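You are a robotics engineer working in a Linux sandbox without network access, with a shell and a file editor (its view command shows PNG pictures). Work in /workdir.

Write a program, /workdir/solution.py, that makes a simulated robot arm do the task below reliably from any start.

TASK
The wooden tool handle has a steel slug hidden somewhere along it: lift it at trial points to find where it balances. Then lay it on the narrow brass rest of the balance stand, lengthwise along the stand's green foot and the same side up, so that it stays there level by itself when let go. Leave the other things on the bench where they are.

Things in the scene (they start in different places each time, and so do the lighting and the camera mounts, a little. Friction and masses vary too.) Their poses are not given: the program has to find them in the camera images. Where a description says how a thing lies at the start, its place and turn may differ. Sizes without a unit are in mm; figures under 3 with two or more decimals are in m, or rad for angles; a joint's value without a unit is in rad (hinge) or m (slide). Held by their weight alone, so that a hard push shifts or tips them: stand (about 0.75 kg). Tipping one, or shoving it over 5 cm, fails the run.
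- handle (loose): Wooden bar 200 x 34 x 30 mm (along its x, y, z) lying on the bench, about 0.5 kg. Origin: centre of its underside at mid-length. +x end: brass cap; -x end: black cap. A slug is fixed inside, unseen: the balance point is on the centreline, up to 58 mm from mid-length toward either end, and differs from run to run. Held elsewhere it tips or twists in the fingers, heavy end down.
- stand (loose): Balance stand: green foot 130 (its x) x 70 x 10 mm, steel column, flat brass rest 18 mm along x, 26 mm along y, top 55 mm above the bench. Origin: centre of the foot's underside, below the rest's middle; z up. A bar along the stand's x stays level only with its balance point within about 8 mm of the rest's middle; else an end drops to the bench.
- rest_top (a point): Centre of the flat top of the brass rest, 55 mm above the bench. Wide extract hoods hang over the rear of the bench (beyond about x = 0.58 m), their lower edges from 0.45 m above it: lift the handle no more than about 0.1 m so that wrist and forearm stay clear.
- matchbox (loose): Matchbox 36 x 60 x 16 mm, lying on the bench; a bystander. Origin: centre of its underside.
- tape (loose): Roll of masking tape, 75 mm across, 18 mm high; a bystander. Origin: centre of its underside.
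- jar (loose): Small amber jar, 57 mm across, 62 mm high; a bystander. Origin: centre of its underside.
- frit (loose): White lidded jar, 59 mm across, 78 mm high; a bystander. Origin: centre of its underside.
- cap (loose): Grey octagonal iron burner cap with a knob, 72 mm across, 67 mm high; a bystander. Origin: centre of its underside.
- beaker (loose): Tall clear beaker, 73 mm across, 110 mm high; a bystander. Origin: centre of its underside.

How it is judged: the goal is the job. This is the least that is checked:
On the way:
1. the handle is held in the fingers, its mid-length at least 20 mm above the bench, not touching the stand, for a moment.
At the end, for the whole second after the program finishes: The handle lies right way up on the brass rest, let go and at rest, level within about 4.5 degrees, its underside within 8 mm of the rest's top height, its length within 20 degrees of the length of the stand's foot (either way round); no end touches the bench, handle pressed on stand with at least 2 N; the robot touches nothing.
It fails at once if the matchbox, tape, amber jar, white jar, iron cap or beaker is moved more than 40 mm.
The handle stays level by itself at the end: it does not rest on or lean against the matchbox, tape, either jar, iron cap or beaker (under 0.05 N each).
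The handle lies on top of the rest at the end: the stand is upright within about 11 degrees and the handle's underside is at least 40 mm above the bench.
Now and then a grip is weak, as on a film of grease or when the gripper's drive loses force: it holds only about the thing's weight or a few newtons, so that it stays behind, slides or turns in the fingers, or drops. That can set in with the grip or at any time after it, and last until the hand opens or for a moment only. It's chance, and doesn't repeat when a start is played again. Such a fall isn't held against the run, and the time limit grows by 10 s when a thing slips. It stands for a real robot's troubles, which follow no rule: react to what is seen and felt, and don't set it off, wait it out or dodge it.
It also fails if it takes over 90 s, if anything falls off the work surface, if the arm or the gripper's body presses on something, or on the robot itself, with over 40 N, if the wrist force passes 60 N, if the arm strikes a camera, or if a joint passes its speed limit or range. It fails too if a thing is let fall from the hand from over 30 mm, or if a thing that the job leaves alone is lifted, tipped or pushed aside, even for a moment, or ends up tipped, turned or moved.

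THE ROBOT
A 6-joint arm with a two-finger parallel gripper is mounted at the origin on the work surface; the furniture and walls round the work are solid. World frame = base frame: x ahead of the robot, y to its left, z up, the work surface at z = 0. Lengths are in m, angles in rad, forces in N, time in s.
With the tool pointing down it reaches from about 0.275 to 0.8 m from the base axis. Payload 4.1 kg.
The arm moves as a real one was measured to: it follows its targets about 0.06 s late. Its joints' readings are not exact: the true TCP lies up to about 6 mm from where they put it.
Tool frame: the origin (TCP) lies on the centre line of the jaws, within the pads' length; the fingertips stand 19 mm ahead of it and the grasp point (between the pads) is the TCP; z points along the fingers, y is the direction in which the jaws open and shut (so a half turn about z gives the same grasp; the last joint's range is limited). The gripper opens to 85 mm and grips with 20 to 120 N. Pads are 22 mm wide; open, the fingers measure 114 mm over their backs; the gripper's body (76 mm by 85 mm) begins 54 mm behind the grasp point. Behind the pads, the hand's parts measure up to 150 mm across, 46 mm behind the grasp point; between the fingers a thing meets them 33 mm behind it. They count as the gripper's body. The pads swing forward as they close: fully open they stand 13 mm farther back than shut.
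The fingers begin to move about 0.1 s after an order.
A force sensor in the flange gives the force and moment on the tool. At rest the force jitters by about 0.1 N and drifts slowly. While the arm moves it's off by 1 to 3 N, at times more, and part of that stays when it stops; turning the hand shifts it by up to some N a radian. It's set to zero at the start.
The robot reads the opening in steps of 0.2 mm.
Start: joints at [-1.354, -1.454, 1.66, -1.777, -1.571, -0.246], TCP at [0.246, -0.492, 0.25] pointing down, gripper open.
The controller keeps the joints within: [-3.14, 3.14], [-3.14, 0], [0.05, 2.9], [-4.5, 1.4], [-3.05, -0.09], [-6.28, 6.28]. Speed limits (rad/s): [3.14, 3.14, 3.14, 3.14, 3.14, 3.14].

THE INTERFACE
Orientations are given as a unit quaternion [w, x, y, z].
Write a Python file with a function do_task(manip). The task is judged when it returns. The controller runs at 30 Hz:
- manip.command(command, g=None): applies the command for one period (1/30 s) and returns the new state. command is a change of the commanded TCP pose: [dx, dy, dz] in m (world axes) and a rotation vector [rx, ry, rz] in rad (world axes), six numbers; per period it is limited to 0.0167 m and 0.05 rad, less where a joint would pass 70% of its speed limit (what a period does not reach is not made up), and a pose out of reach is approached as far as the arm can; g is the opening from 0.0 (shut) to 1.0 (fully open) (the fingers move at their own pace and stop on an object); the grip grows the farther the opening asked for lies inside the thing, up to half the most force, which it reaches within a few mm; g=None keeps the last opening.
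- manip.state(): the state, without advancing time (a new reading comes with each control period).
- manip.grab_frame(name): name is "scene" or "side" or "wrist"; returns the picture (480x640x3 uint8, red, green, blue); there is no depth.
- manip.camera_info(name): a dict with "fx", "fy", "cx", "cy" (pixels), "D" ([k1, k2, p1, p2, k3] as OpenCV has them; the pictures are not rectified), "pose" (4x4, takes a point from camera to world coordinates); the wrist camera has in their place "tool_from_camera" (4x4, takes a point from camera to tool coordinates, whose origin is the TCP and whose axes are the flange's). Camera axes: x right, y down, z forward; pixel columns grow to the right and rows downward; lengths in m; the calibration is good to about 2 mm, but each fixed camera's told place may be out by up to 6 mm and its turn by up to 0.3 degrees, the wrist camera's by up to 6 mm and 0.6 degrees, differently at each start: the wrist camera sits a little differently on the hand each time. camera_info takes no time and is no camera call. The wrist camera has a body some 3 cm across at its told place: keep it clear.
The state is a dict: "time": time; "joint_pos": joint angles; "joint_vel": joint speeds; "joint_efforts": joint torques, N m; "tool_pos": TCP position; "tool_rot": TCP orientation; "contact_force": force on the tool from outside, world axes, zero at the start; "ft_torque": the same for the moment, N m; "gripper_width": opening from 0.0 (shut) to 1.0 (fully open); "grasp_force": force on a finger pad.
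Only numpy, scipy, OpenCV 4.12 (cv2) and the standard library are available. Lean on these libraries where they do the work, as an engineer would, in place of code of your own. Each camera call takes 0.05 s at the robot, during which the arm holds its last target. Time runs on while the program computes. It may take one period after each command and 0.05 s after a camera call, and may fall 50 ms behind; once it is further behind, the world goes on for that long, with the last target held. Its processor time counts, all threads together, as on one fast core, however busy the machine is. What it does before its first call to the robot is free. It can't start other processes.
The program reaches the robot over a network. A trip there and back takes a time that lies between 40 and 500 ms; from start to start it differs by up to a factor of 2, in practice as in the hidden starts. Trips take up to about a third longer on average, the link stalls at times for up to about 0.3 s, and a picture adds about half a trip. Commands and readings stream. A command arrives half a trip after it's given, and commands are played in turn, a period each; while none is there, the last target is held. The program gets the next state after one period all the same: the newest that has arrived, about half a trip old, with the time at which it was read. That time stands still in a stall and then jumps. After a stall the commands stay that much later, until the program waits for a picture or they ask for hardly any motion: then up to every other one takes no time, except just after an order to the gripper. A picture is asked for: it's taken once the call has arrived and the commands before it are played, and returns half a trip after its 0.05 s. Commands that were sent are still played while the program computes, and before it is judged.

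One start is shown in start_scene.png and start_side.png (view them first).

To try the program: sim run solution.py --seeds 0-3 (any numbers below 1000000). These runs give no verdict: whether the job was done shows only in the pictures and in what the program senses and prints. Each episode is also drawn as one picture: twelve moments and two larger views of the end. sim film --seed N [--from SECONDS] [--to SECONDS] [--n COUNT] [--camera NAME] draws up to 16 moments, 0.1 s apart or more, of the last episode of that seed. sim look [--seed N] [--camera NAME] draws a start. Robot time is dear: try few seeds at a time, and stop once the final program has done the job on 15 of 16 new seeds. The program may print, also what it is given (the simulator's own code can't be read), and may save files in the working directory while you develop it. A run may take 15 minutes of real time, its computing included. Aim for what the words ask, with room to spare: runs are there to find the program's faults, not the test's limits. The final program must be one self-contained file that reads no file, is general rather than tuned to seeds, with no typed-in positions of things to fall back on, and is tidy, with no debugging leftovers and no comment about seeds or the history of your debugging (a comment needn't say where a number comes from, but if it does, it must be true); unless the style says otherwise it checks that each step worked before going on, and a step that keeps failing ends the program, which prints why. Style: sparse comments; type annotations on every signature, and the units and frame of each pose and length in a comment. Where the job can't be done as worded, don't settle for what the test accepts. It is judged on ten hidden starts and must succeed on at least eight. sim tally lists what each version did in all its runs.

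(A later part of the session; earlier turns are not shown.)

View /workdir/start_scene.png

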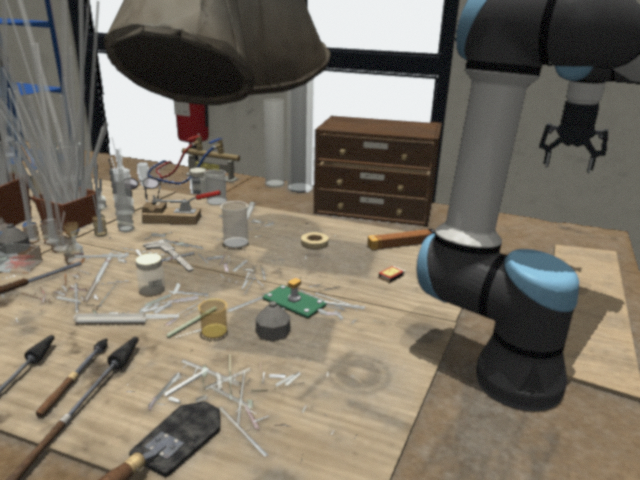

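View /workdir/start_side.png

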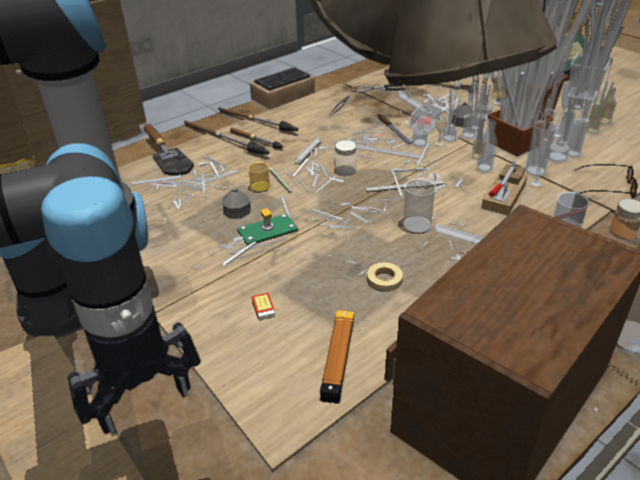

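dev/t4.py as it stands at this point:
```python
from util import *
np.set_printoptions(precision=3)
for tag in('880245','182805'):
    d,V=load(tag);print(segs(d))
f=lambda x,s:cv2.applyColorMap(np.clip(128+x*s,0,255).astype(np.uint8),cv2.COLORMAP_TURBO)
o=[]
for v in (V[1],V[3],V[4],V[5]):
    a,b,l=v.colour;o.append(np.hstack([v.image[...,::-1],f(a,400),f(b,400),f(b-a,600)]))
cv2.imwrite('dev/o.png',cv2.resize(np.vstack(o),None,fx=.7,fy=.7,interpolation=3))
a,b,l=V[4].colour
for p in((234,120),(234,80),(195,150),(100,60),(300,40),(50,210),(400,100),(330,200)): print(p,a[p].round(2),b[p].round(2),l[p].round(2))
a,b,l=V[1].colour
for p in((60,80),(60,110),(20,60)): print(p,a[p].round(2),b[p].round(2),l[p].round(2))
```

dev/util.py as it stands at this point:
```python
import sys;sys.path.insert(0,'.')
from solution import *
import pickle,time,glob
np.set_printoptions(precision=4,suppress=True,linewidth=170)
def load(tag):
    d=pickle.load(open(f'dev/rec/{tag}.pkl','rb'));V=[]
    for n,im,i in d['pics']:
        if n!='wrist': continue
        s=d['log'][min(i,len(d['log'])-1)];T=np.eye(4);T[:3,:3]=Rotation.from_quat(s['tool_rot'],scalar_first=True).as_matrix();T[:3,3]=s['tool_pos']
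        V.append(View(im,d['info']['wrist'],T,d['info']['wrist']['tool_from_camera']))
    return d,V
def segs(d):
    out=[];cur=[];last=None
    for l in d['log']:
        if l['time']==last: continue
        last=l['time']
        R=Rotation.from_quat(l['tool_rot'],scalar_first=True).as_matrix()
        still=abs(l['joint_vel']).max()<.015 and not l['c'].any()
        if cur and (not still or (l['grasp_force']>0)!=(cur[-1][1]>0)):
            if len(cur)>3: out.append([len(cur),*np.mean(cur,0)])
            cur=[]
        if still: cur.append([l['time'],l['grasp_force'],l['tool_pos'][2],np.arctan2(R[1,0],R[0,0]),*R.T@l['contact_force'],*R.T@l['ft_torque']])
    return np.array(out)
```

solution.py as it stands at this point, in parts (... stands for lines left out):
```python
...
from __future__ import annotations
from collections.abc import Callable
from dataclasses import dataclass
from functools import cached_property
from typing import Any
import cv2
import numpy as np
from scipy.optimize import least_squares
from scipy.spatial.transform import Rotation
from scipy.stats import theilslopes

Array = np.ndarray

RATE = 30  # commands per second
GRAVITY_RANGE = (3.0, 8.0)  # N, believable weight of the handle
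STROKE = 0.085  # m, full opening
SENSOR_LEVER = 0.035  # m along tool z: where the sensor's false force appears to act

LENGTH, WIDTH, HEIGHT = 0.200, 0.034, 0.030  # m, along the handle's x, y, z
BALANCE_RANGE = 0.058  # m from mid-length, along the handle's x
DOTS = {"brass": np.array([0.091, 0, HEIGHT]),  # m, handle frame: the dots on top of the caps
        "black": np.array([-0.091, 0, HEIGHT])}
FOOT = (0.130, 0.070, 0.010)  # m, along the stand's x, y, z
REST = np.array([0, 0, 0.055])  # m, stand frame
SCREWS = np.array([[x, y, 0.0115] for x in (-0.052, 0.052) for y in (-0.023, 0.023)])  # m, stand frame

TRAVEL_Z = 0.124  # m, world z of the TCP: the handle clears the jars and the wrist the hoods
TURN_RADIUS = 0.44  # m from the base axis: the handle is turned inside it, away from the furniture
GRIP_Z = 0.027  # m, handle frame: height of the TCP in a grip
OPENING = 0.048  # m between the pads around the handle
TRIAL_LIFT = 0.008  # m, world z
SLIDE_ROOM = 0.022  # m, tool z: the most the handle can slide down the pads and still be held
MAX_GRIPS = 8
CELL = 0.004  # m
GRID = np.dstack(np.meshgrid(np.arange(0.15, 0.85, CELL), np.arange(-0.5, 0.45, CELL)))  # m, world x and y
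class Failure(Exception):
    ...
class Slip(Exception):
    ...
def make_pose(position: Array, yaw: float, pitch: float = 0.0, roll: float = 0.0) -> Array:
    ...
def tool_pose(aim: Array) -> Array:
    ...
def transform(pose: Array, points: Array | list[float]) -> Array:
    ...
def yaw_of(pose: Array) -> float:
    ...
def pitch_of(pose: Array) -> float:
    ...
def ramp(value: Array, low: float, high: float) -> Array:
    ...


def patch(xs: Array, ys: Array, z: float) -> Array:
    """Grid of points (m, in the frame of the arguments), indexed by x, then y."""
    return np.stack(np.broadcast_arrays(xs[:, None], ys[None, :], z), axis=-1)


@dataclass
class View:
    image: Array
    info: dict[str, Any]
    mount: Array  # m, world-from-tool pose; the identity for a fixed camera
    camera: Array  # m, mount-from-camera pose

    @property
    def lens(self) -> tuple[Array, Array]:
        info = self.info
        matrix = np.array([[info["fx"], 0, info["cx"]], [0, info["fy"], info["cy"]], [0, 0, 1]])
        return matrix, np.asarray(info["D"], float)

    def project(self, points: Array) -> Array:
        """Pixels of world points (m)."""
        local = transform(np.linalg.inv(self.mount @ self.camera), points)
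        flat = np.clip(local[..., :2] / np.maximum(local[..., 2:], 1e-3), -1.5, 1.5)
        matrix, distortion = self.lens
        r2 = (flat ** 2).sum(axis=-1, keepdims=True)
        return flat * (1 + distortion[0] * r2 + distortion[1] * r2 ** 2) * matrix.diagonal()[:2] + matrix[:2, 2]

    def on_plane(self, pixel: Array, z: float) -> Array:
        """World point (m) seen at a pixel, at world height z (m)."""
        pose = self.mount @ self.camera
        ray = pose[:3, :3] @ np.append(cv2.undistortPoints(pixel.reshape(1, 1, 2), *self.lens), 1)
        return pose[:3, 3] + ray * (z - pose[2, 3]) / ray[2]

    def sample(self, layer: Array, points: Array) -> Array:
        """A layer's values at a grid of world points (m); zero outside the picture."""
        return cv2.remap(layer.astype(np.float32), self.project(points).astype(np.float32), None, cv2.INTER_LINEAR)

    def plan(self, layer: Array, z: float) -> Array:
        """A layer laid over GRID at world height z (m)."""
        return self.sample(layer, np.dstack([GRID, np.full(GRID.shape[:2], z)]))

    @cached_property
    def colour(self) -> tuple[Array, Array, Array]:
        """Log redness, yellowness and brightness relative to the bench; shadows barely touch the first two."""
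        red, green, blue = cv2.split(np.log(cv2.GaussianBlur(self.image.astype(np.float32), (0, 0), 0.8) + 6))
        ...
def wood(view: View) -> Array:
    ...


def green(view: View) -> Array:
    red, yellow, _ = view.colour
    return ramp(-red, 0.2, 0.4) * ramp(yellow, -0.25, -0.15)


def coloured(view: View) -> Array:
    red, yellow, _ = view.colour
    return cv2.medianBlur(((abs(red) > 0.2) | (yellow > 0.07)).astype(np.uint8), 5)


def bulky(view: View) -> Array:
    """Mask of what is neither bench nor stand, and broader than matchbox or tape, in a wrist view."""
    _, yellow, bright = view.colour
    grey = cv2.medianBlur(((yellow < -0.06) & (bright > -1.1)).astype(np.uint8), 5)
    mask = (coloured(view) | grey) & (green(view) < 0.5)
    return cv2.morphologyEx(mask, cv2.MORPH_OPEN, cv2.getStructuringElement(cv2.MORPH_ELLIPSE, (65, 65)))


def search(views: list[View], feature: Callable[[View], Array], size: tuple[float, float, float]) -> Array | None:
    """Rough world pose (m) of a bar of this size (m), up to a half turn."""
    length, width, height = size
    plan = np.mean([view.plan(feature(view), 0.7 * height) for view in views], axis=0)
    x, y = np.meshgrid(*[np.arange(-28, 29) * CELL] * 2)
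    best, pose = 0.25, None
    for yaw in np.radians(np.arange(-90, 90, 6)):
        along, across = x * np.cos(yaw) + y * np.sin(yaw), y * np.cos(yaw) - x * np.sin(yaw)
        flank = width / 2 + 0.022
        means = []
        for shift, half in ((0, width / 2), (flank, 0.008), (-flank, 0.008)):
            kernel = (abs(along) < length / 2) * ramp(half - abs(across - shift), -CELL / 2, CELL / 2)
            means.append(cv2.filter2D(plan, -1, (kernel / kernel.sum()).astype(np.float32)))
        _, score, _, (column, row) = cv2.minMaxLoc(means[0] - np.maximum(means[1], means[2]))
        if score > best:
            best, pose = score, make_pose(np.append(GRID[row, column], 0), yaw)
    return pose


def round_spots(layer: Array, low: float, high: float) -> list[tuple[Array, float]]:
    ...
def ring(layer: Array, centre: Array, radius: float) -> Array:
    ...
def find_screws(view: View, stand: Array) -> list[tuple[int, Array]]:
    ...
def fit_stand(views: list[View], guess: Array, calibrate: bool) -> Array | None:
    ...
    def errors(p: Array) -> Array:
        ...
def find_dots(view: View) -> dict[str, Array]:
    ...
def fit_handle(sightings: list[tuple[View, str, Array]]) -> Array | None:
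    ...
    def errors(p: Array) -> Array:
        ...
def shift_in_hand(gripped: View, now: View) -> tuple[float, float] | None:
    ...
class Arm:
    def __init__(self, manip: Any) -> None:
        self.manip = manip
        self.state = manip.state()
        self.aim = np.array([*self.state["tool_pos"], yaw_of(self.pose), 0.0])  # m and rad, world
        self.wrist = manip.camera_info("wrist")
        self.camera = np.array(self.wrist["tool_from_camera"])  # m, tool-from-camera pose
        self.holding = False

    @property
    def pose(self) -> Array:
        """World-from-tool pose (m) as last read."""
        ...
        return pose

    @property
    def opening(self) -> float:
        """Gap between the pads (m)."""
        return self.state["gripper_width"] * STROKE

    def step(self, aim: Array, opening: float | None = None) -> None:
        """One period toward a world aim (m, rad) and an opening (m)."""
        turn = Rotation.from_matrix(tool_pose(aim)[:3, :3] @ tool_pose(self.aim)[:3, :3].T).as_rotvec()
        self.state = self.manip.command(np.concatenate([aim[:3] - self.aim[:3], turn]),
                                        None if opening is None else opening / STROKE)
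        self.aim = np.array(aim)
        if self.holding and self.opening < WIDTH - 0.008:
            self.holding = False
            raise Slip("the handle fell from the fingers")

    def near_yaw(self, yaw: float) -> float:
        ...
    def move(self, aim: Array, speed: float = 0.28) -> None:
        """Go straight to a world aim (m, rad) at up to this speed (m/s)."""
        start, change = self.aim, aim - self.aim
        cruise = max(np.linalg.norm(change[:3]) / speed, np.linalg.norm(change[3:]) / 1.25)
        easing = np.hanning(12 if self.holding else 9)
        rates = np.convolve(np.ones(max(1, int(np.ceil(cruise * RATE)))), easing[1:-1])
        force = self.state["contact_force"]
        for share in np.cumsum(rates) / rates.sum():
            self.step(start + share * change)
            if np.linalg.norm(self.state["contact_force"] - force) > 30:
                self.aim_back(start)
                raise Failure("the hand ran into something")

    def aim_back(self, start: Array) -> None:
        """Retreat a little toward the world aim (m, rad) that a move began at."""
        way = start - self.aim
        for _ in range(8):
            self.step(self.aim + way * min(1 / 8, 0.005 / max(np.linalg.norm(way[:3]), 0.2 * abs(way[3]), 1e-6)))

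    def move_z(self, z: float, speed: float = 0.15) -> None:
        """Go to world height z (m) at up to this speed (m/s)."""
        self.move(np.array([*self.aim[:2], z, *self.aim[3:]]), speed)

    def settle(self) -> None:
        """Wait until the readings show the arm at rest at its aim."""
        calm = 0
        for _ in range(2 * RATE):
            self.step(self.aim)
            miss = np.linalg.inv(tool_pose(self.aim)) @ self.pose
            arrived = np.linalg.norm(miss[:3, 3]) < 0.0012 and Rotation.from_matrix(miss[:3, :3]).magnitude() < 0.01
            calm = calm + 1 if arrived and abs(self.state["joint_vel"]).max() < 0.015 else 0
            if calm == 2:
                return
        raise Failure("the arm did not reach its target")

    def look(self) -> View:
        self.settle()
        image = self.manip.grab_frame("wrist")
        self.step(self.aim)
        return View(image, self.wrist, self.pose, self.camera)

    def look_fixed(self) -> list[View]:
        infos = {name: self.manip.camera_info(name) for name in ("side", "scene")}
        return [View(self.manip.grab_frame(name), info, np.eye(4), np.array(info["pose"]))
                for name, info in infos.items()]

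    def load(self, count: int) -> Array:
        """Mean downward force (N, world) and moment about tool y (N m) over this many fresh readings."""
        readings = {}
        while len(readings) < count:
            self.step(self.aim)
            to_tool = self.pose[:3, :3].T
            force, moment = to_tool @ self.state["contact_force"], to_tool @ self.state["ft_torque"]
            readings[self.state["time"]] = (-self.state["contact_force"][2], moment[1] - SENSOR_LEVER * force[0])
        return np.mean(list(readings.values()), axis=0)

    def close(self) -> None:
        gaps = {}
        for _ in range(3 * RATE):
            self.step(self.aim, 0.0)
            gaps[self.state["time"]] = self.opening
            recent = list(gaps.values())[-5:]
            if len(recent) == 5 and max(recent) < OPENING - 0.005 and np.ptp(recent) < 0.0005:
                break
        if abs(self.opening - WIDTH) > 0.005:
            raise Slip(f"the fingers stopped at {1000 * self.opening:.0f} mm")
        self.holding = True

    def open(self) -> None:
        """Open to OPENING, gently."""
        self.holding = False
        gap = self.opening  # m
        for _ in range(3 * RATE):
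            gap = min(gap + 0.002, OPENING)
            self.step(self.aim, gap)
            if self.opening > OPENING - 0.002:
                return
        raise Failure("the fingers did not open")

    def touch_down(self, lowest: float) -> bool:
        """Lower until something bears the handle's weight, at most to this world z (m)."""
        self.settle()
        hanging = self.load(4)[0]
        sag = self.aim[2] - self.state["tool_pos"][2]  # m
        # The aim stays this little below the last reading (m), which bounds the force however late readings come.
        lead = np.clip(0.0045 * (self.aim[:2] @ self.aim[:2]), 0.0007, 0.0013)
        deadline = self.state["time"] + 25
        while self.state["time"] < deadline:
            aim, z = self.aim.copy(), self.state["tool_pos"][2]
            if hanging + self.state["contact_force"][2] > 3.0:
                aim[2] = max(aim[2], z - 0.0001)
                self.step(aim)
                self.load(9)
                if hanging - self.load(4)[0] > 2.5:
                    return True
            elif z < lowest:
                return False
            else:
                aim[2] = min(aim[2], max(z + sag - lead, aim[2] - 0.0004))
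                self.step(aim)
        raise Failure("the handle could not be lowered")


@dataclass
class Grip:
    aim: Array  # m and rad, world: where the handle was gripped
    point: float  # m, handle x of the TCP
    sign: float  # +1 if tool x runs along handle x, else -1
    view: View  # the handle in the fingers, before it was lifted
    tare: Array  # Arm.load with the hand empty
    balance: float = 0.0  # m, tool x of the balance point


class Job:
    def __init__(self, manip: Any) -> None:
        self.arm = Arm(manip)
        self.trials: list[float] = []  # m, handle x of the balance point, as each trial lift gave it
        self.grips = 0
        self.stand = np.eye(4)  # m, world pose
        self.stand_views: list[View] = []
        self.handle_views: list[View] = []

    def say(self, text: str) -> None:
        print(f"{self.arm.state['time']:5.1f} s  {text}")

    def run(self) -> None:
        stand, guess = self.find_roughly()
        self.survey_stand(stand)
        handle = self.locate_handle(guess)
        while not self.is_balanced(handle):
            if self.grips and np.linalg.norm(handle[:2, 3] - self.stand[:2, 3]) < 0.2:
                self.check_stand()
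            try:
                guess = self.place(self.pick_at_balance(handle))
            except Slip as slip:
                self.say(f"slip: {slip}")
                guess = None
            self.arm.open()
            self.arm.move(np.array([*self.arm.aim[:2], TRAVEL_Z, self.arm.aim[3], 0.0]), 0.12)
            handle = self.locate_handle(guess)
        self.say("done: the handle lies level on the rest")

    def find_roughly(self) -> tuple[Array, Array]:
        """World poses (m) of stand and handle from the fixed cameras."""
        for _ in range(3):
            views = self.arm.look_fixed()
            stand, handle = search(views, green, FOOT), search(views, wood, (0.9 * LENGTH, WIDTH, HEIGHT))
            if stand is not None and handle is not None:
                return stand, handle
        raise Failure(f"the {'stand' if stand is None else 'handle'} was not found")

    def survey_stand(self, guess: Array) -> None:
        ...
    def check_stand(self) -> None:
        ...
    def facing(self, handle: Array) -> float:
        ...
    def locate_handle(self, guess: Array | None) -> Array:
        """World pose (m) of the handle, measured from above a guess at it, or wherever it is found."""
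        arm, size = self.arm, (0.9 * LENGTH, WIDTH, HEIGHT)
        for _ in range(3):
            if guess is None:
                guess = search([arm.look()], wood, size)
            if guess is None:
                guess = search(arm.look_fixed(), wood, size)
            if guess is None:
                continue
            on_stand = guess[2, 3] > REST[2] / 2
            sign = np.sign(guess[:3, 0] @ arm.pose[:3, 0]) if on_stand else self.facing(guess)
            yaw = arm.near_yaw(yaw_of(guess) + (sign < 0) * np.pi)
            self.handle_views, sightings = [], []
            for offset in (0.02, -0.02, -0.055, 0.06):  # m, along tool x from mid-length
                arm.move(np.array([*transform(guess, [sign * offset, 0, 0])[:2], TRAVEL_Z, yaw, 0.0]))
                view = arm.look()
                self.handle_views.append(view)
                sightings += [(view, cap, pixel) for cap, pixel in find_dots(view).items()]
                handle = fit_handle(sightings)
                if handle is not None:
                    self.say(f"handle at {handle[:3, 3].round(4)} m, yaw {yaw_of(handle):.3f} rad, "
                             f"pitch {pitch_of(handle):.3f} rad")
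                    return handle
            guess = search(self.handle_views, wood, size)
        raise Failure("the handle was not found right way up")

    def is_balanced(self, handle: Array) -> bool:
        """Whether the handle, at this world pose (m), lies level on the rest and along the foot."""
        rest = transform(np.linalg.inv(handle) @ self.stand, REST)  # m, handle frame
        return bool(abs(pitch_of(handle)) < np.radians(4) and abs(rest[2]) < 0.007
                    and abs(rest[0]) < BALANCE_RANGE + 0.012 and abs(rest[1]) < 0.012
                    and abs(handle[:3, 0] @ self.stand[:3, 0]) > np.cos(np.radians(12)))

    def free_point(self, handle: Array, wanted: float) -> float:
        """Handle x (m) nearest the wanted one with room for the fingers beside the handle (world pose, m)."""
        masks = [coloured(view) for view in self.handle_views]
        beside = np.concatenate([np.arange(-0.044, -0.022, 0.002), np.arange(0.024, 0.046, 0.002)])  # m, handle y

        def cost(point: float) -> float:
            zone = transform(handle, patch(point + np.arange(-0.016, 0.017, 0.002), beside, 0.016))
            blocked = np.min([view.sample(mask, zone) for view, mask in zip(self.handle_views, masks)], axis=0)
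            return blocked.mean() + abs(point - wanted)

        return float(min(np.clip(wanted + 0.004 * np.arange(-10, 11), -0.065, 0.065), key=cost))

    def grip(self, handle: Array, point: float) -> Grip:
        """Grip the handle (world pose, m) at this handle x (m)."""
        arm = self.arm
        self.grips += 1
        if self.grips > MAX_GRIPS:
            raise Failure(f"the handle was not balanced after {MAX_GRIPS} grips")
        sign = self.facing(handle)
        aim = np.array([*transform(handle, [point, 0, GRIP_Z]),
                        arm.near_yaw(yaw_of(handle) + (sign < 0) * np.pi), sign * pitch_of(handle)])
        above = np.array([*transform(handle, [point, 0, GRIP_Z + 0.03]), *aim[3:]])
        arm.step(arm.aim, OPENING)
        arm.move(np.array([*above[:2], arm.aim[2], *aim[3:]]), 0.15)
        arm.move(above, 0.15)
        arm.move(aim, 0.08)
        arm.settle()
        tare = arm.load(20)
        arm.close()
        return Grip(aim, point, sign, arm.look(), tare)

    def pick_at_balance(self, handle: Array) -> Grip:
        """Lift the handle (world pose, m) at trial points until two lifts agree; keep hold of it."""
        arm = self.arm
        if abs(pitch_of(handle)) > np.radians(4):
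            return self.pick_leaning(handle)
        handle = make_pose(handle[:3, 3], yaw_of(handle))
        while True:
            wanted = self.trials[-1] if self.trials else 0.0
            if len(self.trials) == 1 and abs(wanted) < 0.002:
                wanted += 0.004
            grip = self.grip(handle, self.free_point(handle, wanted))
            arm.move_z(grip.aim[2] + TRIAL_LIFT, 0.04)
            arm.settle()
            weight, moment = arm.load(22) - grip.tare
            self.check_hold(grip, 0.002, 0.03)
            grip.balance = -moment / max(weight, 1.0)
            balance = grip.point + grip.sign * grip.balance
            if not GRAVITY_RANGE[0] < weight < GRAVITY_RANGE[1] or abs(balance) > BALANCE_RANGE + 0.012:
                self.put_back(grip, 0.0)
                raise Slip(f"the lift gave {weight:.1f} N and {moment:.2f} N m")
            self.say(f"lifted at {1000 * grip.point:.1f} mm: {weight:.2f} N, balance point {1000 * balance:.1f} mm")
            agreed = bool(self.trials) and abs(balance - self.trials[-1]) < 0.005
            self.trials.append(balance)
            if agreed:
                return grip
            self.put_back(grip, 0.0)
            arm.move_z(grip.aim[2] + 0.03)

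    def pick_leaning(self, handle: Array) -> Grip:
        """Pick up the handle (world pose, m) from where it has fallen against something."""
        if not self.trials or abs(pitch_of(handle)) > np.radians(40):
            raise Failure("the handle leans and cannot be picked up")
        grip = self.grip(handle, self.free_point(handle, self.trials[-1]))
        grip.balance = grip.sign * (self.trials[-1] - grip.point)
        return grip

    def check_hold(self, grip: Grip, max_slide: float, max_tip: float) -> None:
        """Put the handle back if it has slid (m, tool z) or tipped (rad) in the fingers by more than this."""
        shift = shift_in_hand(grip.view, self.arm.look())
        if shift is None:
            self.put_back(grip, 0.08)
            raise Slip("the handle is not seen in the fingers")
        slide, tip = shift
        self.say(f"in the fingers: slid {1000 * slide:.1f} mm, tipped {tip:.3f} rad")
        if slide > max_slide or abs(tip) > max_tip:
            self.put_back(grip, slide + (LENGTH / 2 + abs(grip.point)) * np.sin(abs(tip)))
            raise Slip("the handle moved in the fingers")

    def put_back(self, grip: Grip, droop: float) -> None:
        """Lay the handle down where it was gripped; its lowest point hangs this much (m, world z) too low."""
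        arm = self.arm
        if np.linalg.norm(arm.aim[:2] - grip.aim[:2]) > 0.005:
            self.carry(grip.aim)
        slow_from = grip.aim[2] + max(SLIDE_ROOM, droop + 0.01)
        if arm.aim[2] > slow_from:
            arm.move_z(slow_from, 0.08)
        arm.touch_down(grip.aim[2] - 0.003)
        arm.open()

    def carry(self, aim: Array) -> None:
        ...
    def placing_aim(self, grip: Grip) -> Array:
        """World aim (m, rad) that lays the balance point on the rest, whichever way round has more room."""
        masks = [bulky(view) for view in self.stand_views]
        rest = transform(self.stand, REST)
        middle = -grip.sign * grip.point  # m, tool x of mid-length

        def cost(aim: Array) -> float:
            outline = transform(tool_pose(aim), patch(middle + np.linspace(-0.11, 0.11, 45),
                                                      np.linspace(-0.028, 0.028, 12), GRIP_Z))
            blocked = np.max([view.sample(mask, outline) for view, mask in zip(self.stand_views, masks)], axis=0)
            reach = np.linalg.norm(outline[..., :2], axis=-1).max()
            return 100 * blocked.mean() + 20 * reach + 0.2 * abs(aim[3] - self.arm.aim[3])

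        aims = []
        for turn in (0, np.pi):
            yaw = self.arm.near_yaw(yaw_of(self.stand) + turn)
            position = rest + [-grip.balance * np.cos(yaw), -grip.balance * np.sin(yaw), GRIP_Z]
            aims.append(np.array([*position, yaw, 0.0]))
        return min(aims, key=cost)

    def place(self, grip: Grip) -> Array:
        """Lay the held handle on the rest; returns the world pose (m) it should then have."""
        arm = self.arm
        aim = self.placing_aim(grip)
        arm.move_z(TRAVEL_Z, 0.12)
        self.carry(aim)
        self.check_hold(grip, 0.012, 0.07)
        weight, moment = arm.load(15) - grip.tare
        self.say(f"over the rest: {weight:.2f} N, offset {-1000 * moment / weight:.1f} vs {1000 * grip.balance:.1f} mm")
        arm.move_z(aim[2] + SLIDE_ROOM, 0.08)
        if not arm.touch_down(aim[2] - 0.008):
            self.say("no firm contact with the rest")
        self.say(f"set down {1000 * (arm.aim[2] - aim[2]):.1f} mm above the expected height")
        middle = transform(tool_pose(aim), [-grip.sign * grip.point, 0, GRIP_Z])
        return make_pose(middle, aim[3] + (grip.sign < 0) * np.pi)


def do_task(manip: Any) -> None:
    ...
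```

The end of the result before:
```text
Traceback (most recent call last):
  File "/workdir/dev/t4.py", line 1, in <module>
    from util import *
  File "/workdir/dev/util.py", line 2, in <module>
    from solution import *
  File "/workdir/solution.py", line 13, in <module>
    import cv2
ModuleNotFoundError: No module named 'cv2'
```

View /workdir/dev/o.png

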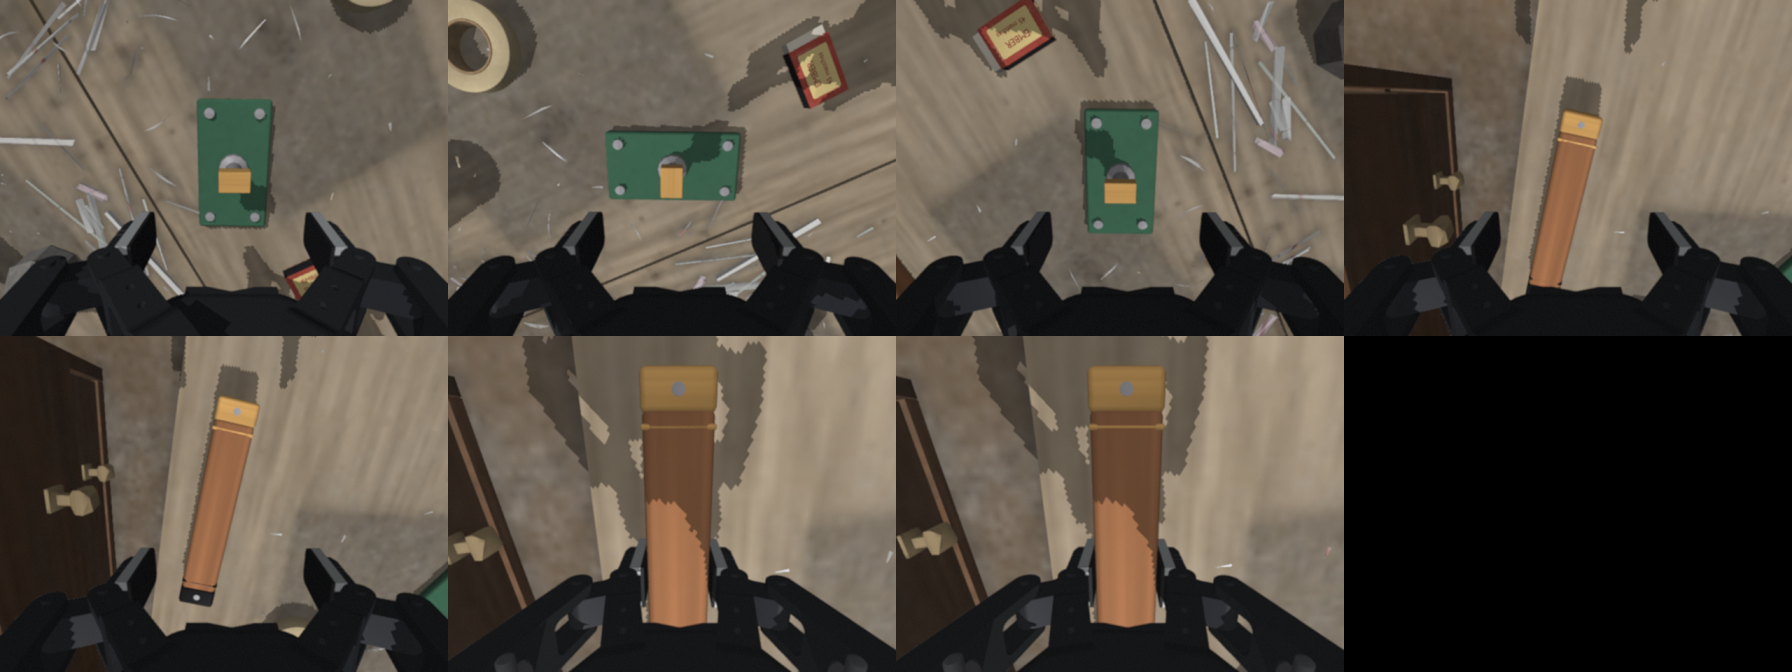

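```bash
cd /workdir; python3 dev/t4.py
```

View /workdir/dev/o.png

```text
[[  4.     10.123   0.      0.124   2.513  -7.708 -10.045  -0.17    0.344  -0.26   -0.098]
 [ 31.     12.497   0.      0.027   2.519  -8.048  -9.692   0.003   0.334  -0.271  -0.1  ]
 [  7.     13.192  62.92    0.027   2.519  -8.115  -9.687  -3.47    0.402  -0.273  -0.095]
 [ 33.     14.648  61.891   0.035   2.519  -7.65   -9.775   5.671   0.342  -0.521  -0.094]
 [ 14.     17.054  62.498   0.027   2.519  -8.589  -9.569  -0.175   0.327  -0.441  -0.106]
 [  7.     17.406   0.      0.027   2.519  -7.715  -9.816   0.174   0.341  -0.266  -0.105]
 [ 30.     19.956   0.      0.027   2.519  -7.896  -9.684  -0.149   0.335  -0.269  -0.1  ]
 [  8.     20.65   62.439   0.027   2.52   -8.024  -9.082  -4.063   0.112  -0.246  -0.116]
 [ 27.     22.021  61.253   0.035   2.519  -7.77   -9.558   6.047   0.323  -0.28   -0.097]
 [ 18.     29.334  61.246   0.124   0.205  -8.173   1.749   5.623  -0.064  -0.286  -0.07 ]
 [  6.     30.421  61.244   0.105   0.205  -7.596   2.086   5.347  -0.072  -0.265  -0.064]
 [ 16.     35.258  62.239   0.082   0.205  -7.735   1.922  -1.125  -0.085  -0.306  -0.063]
 [  7.     35.638   0.      0.082   0.205  -7.858   2.158  -0.028  -0.073  -0.264  -0.069]]
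[[ 4.     9.775  0.     0.124 -2.408  2.324 -1.013 -0.204 -0.009 -0.029  0.075]
 [31.    12.464  0.     0.025 -2.627  2.534 -1.673 -0.008 -0.018 -0.026  0.057]
 [ 7.    13.173 64.07   0.026 -2.627  2.625 -2.106 -2.757  0.028  0.006  0.053]
 [33.    14.613 63.087  0.033 -2.627  2.667 -1.287  5.47  -0.018 -0.13   0.07 ]
 [15.    16.892 63.695  0.026 -2.627  2.505 -1.94  -0.445  0.139 -0.094  0.07 ]
 [10.    17.543  0.     0.026 -2.627  2.858 -1.652 -0.163 -0.01  -0.025  0.078]]
(234, 120) 0.04 0.11 -0.02
(234, 80) 0.03 0.11 -0.32
(195, 150) 0.03 0.11 0.06
(100, 60) 0.12 0.02 -1.31
(300, 40) 0.15 0.07 -1.31
(50, 210) 0.03 0.02 -0.25
(400, 100) -0.12 -0.16 -1.53
(330, 200) -0.08 -0.18 -1.82
(60, 80) 0.0 0.07 0.37
(60, 110) -0.02 -0.03 -0.48
(20, 60) 0.0 0.07 0.34
```

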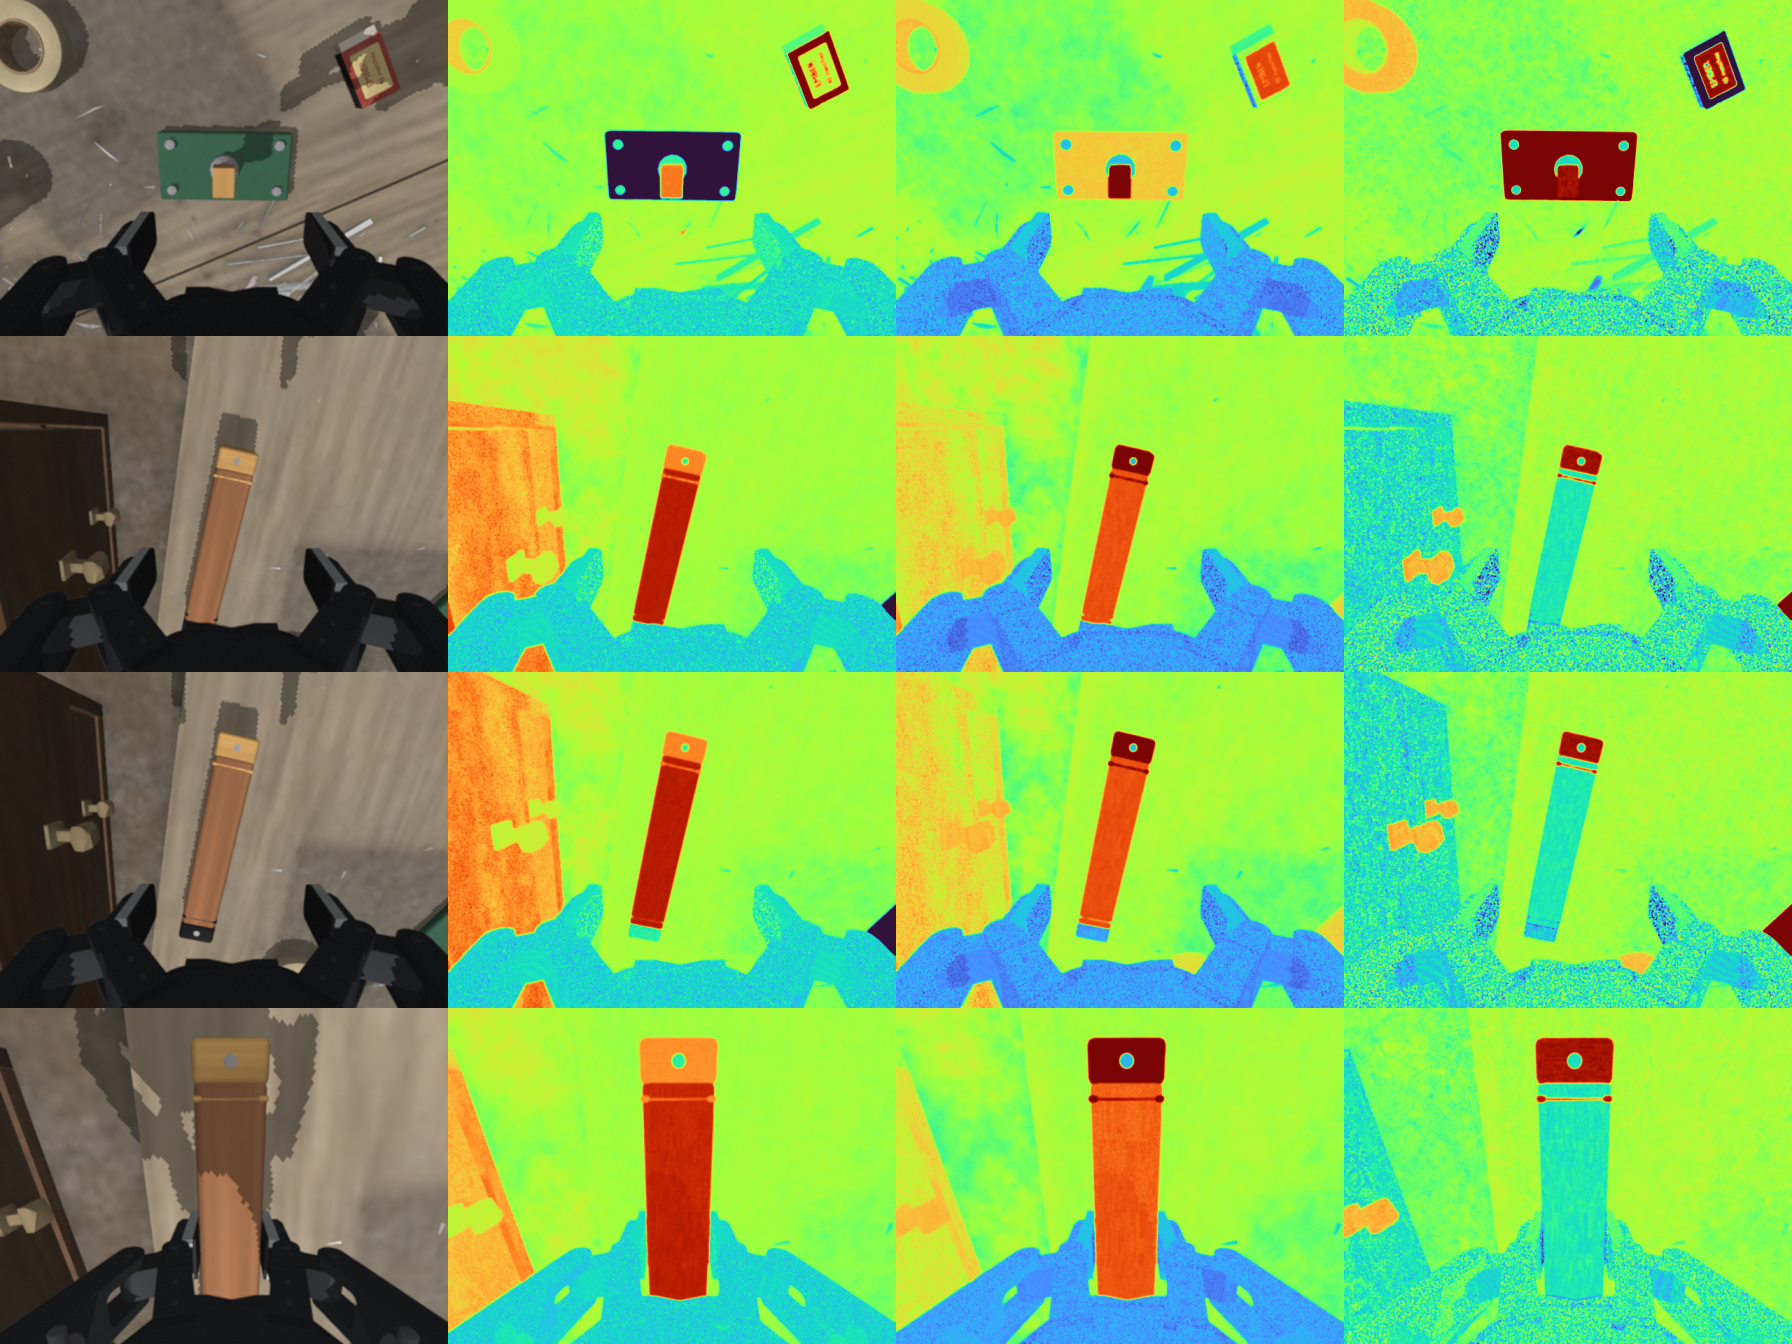

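```bash
cd /workdir; python3 - <<'E'
s=open('solution.py').read()
def rep(a,b):
    global s
    assert s.count(a)==1,(s.count(a),a)
    s=s.replace(a,b)
def between(a,b,new):
    global s
    i=s.index(a);j=s.index(b,i);s=s[:i]+new+s[j:]
rep("GRAVITY_RANGE = (3.0, 8.0)  # N, believable weight of the handle\n","")
rep("SENSOR_LEVER = 0.035  # m along tool z: where the sensor's false force appears to act\n","FIRM_GRIP = 20.0  # N on a pad\n")
rep("BALANCE_RANGE = 0.058","WEIGHT_RANGE = (3.0, 8.0)  # N, believable weight of the handle\nBALANCE_RANGE = 0.058")
between("def coloured(","def search(",'''def disc(diameter: int) -> Array:
    return cv2.getStructuringElement(cv2.MORPH_ELLIPSE, (diameter, diameter))


def pale(view: View) -> Array:
    """Mask of pale yellow: tape, brass and labels."""
    red, yellow, _ = view.colour
    return cv2.medianBlur(((yellow - red > 0.04) & (yellow > 0.02)).astype(np.uint8), 7)


def coloured(view: View) -> Array:
    red = view.colour[0]
    return pale(view) | cv2.medianBlur(((red > 0.09) | (red < -0.25)).astype(np.uint8), 7)


def bulky(view: View) -> Array:
    """Mask of what is neither bench nor stand, and broader than matchbox or tape, in a wrist view."""
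    _, yellow, bright = view.colour
    grey = cv2.medianBlur(((yellow < -0.06) & (bright > -1.1)).astype(np.uint8), 5)
    return cv2.morphologyEx((coloured(view) | grey) & (green(view) < 0.5), cv2.MORPH_OPEN, disc(65))


def knobs(view: View) -> Array:
    """Mask of the brass that sticks out from wooden furniture, in a wrist view."""
    red, yellow, _ = view.colour
    brown = cv2.medianBlur(((red > 0.08) & (red + yellow < 0.45)).astype(np.uint8), 9)
    furniture = cv2.morphologyEx(brown, cv2.MORPH_OPEN, disc(31))
    return pale(view) & (cv2.distanceTransform(1 - furniture, cv2.DIST_L2, 3) < 80)


def occupied(views: list[View], feature: Callable[[View], Array], points: Array) -> Array:
    """Which of a grid of world points (m) one view sees against the feature and none sees past."""
    masks = [feature(view) for view in views]
    against = np.max([view.sample(mask, points) for view, mask in zip(views, masks)], axis=0)
    past = np.max([view.sample((mask == 0) & (view.colour[1] > -0.06), points)
                   for view, mask in zip(views, masks)], axis=0)
    return (against > 0.5) & (past < 0.5)


''')
rep("        self.holding = False\n\n    @property\n    def pose","        self.holding = False\n        self.false_loads: list[Array] = []  # the sensor's readings at rest with the hand empty\n\n    @property\n    def pose")
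rep("    def step(self, aim",'''    @property
    def wrench(self) -> Array:
        """Force (N) and moment (N m) on the tool, in the tool frame."""
        return np.ravel(np.array([self.state["contact_force"], self.state["ft_torque"]]) @ self.pose[:3, :3])

    def step(self, aim''')
between("            if np.linalg.norm(self.state[\"contact_force\"] - force) > 30:","    def move_z",'''            if np.linalg.norm(self.state["contact_force"] - force) > 28:
                for back in np.arange(share, max(share - 12 / len(rates), 0), -1 / rates.sum()):
                    self.step(start + back * change)
                raise Failure("the hand ran into something")

''')
rep("        self.step(self.aim)\n        return View(","        self.step(self.aim)\n        if not self.holding:\n            self.false_loads.append(self.wrench)\n        return View(")
between("    def load(self","    def close(",'''    def load(self, count: int) -> Array:
        """Mean wrench (N and N m, tool frame) over this many fresh readings."""
        readings = {}
        while len(readings) < count:
            self.step(self.aim)
            readings[self.state["time"]] = self.wrench
        return np.mean(list(readings.values()), axis=0)

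    def false_lever(self) -> Array:
        """The point (m, tool frame) at which the sensor's false force acts, giving its false moment."""
        rows = [np.cross(np.eye(3), load[:3]).T for load in self.false_loads] + [0.4 * np.eye(3)]
        moments = [load[3:] for load in self.false_loads] + [np.zeros(3)]
        return np.linalg.lstsq(np.vstack(rows), np.concatenate(moments), rcond=None)[0]

''')
rep('''    def open(self) -> None:
        """Open to OPENING, gently."""''','''    def open(self, opening: float = OPENING) -> None:
        """Open gently to this gap (m)."""''')
rep("gap = min(gap + 0.002, OPENING)","gap = min(gap + 0.002, opening)")
rep("if self.opening > OPENING - 0.002:","if self.opening > opening - 0.002:")
rep("hanging = self.load(4)[0]","hanging = self.load(4)[2]")
rep('if hanging + self.state["contact_force"][2] > 3.0:','if hanging - self.wrench[2] > 3.0:')
rep("if hanging - self.load(4)[0] > 2.5:","if hanging - self.load(4)[2] > 2.5:")
between("@dataclass\nclass Grip","    def say(",'''@dataclass
class Grip:
    aim: Array  # m and rad, world: where the handle was gripped
    point: float  # m, handle x of the TCP
    sign: float  # +1 if tool x runs along handle x, else -1
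    view: View  # the handle in the fingers, before it was lifted
    tare: Array  # N and N m, tool frame, before the fingers closed


@dataclass
class Trial:
    point: float  # m, handle x of the TCP
    weight: float  # N
    balance: float  # m, handle x of the balance point by this lift


class Job:
    def __init__(self, manip: Any) -> None:
        self.arm = Arm(manip)
        self.trials: list[Trial] = []
        self.grips = 0
        self.carried = False
        self.stand = np.eye(4)  # m, world pose
        self.stand_views: list[View] = []
        self.handle_views: list[View] = []

    @property
    def balance(self) -> float:
        """Handle x (m) of the balance point; a lift counts the more the nearer to it it was."""
        weights = [1 / (1 + ((trial.balance - trial.point) / 0.015) ** 2) for trial in self.trials]
        return float(np.average([trial.balance for trial in self.trials], weights=weights))

''')
between("    def run(self)","    def find_roughly",'''    def run(self) -> None:
        arm = self.arm
        stand, guess = self.find_roughly()
        self.survey_stand(stand)
        arm.step(arm.aim, OPENING)
        handle = self.locate_handle(guess)
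        while not self.is_balanced(handle):
            if self.carried and np.linalg.norm(handle[:2, 3] - self.stand[:2, 3]) < 0.2:
                self.check_stand()
            try:
                guess = self.place(self.pick_at_balance(handle))
            except Slip as slip:
                self.say(f"slip: {slip}")
                guess = None
            arm.open()
            arm.move(np.array([*arm.aim[:2], TRAVEL_Z, arm.aim[3], 0.0]), 0.12)
            if self.carried:
                arm.step(arm.aim, STROKE)
            handle = self.locate_handle(guess)
        self.say("done: the handle lies level on the rest")

''')
rep('''    def open(self, opening: float = OPENING) -> None:
        """Open gently to this gap (m)."""''','''    def open(self) -> None:
        """Open gently to OPENING."""''')
rep("gap = min(gap + 0.002, opening)","gap = min(gap + 0.002, OPENING)")
rep("if self.opening > opening - 0.002:","if self.opening > OPENING - 0.002:")
rep("for offset in (0.02, -0.02, -0.055, 0.06):","for offset in (-0.055, -0.015, 0.025, 0.06):")
between("    def free_point(","    def grip(self",'''    def free_point(self, handle: Array, wanted: float) -> float:
        """Handle x (m) nearest the wanted one with room for the hand beside the handle (world pose, m)."""
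        xs = np.arange(-0.09, 0.091, 0.002)  # m, handle frame, as are the zones
        finger_ys, knuckle_ys = (np.concatenate([ys, -ys])
                                 for ys in (np.arange(0.023, 0.044, 0.002), np.arange(0.05, 0.08, 0.003)))
        finger_zone = patch(xs, finger_ys, 0.016)
        knuckle_zone = np.hstack([patch(xs, knuckle_ys, z) for z in np.arange(0.08, 0.16, 0.008)])
        blocked = sum(np.minimum(occupied(self.handle_views, feature, transform(handle, zone)).mean(axis=1), 0.2)
                      for feature, zone in ((coloured, finger_zone), (knobs, knuckle_zone)))
        points = np.clip(wanted + 0.003 * np.arange(-15, 16), -0.065, 0.065)
        return float(min(points, key=lambda point: blocked[abs(xs - point) < 0.021].sum() + abs(point - wanted)))

''')
rep("        tare = arm.load(20)\n","        tare = arm.load(22)\n        arm.false_loads.append(tare)\n")
between("    def pick_at_balance","    def put_back",'''    def pick_at_balance(self, handle: Array) -> Grip:
        """Lift the handle (world pose, m) at trial points until two lifts agree; keep hold of it."""
        if abs(pitch_of(handle)) > np.radians(4):
            if not self.trials or abs(pitch_of(handle)) > np.radians(40):
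                raise Failure("the handle leans and cannot be picked up")
            return self.grip(handle, self.free_point(handle, self.balance))
        handle = make_pose(handle[:3, 3], yaw_of(handle))
        while True:
            grip = self.grip(handle, self.free_point(handle, self.balance if self.trials else 0.0))
            trial = self.trial_lift(grip)
            agreeing = [earlier for earlier in self.trials if abs(earlier.balance - trial.balance) < 0.005]
            self.trials = (agreeing or self.trials) + [trial]
            if agreeing:
                return grip
            self.put_back(grip, 0.0)
            self.arm.move_z(grip.aim[2] + 0.03)

    def trial_lift(self, grip: Grip) -> Trial:
        """Lift the handle just clear and read its balance point from the moment on the wrist."""
        arm = self.arm
        arm.move_z(grip.aim[2] + TRIAL_LIFT, 0.04)
        arm.settle()
        load = arm.load(24) - grip.tare
        self.check_hold(grip, 0.002, 0.03, FIRM_GRIP)
        if WEIGHT_RANGE[0] < load[2] < WEIGHT_RANGE[1]:
            weight = np.median([load[2]] + [trial.weight for trial in self.trials])
            moment = load[3:] - np.cross(arm.false_lever(), load[:3] - [0, 0, weight])
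            balance = grip.point - grip.sign * moment[1] / weight
            if abs(balance) < BALANCE_RANGE + 0.015:
                self.say(f"lifted at {1000 * grip.point:.1f} mm: {load[2]:.2f} N, balances at {1000 * balance:.1f} mm")
                return Trial(grip.point, load[2], balance)
        self.put_back(grip, 0.0)
        raise Slip(f"the lift gave {load[2]:.1f} N and {load[4]:.2f} N m")

    def check_hold(self, grip: Grip, max_slide: float, max_tip: float, min_force: float) -> None:
        """Put the handle back if it has slid (m, tool z) or tipped (rad) too far, or the grip (N) has weakened."""
        arm = self.arm
        shift = shift_in_hand(grip.view, arm.look())
        if shift is None:
            if arm.load(6)[2] - grip.tare[2] > WEIGHT_RANGE[0] / 2:
                self.put_back(grip, TRAVEL_Z)
            raise Slip("the handle is not seen in the fingers")
        slide, tip = shift
        force = arm.state["grasp_force"]
        if slide > max_slide or abs(tip) > max_tip or force < min_force:
            self.put_back(grip, slide + (LENGTH / 2 + abs(grip.point)) * np.sin(abs(tip)))
            raise Slip(f"the handle slid {1000 * slide:.1f} mm and tipped {tip:.2f} rad in a grip of {force:.0f} N")

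''')
rep("        middle = -grip.sign * grip.point  # m, tool x of mid-length\n","        middle, balance = grip.sign * (np.array([0, self.balance]) - grip.point)  # m, tool x\n")
rep("[-grip.balance * np.cos(yaw), -grip.balance * np.sin(yaw), GRIP_Z]","[-balance * np.cos(yaw), -balance * np.sin(yaw), GRIP_Z]")
between("        arm.move_z(TRAVEL_Z, 0.12)\n        self.carry(aim)","        middle = transform(tool_pose(aim), [-grip",'''        self.carried = True
        arm.move_z(TRAVEL_Z, 0.12)
        if arm.aim[4]:
            arm.move(np.array([*arm.aim[:4], 0.0]))
        self.check_hold(grip, 0.005, 0.05, FIRM_GRIP)
        self.carry(aim)
        self.check_hold(grip, 0.015, 0.09, 0.0)
        arm.move_z(aim[2] + SLIDE_ROOM, 0.08)
        touched = arm.touch_down(aim[2] - 0.008)
        self.say(f"{'touched' if touched else 'felt nothing of'} the rest "
                 f"{1000 * (arm.aim[2] - aim[2]):+.1f} mm from its expected height")
''')
rep('''        return bool(abs(pitch_of(handle)) < np.radians(4)''','''        if self.carried:
            self.say(f"the rest is at {(1000 * rest).round(1)} mm in the handle's frame")
        return bool(abs(pitch_of(handle)) < np.radians(4)''')
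open('solution.py','w').write(s)
E
cat > dev/t5.py <<'E'
from util import *
d,V=load('182805')
S=fit_stand(V[:3],make_pose([.49,.02,0],.09),True)
for v in V: v.camera=V[0].camera
H=fit_handle([(v,c,p) for v in V[3:5] for c,p in find_dots(v).items()])
J=Job.__new__(Job);J.handle_views=V[3:5]
t=time.time();print([(w,round(J.free_point(H,w),3)) for w in np.arange(-.06,.061,.02).round(3)],(time.time()-t)/7)
d0,V0=load('880245')
o=[np.hstack([v.image[...,::-1]]+[cv2.cvtColor(f(v)*255,8) for f in(coloured,bulky,knobs)]) for v in (V[1],V[3],V[4],V0[1],V0[3])]
cv2.imwrite('dev/o.png',cv2.resize(np.vstack(o),None,fx=.5,fy=.5))
E
python3 dev/t5.py
```

View /workdir/dev/o.png

```text
[(np.float64(-0.06), -0.06), (np.float64(-0.04), -0.04), (np.float64(-0.02), -0.02), (np.float64(0.0), -0.012), (np.float64(0.02), -0.013), (np.float64(0.04), -0.005), (np.float64(0.06), 0.065)] 0.13861489295959473
```

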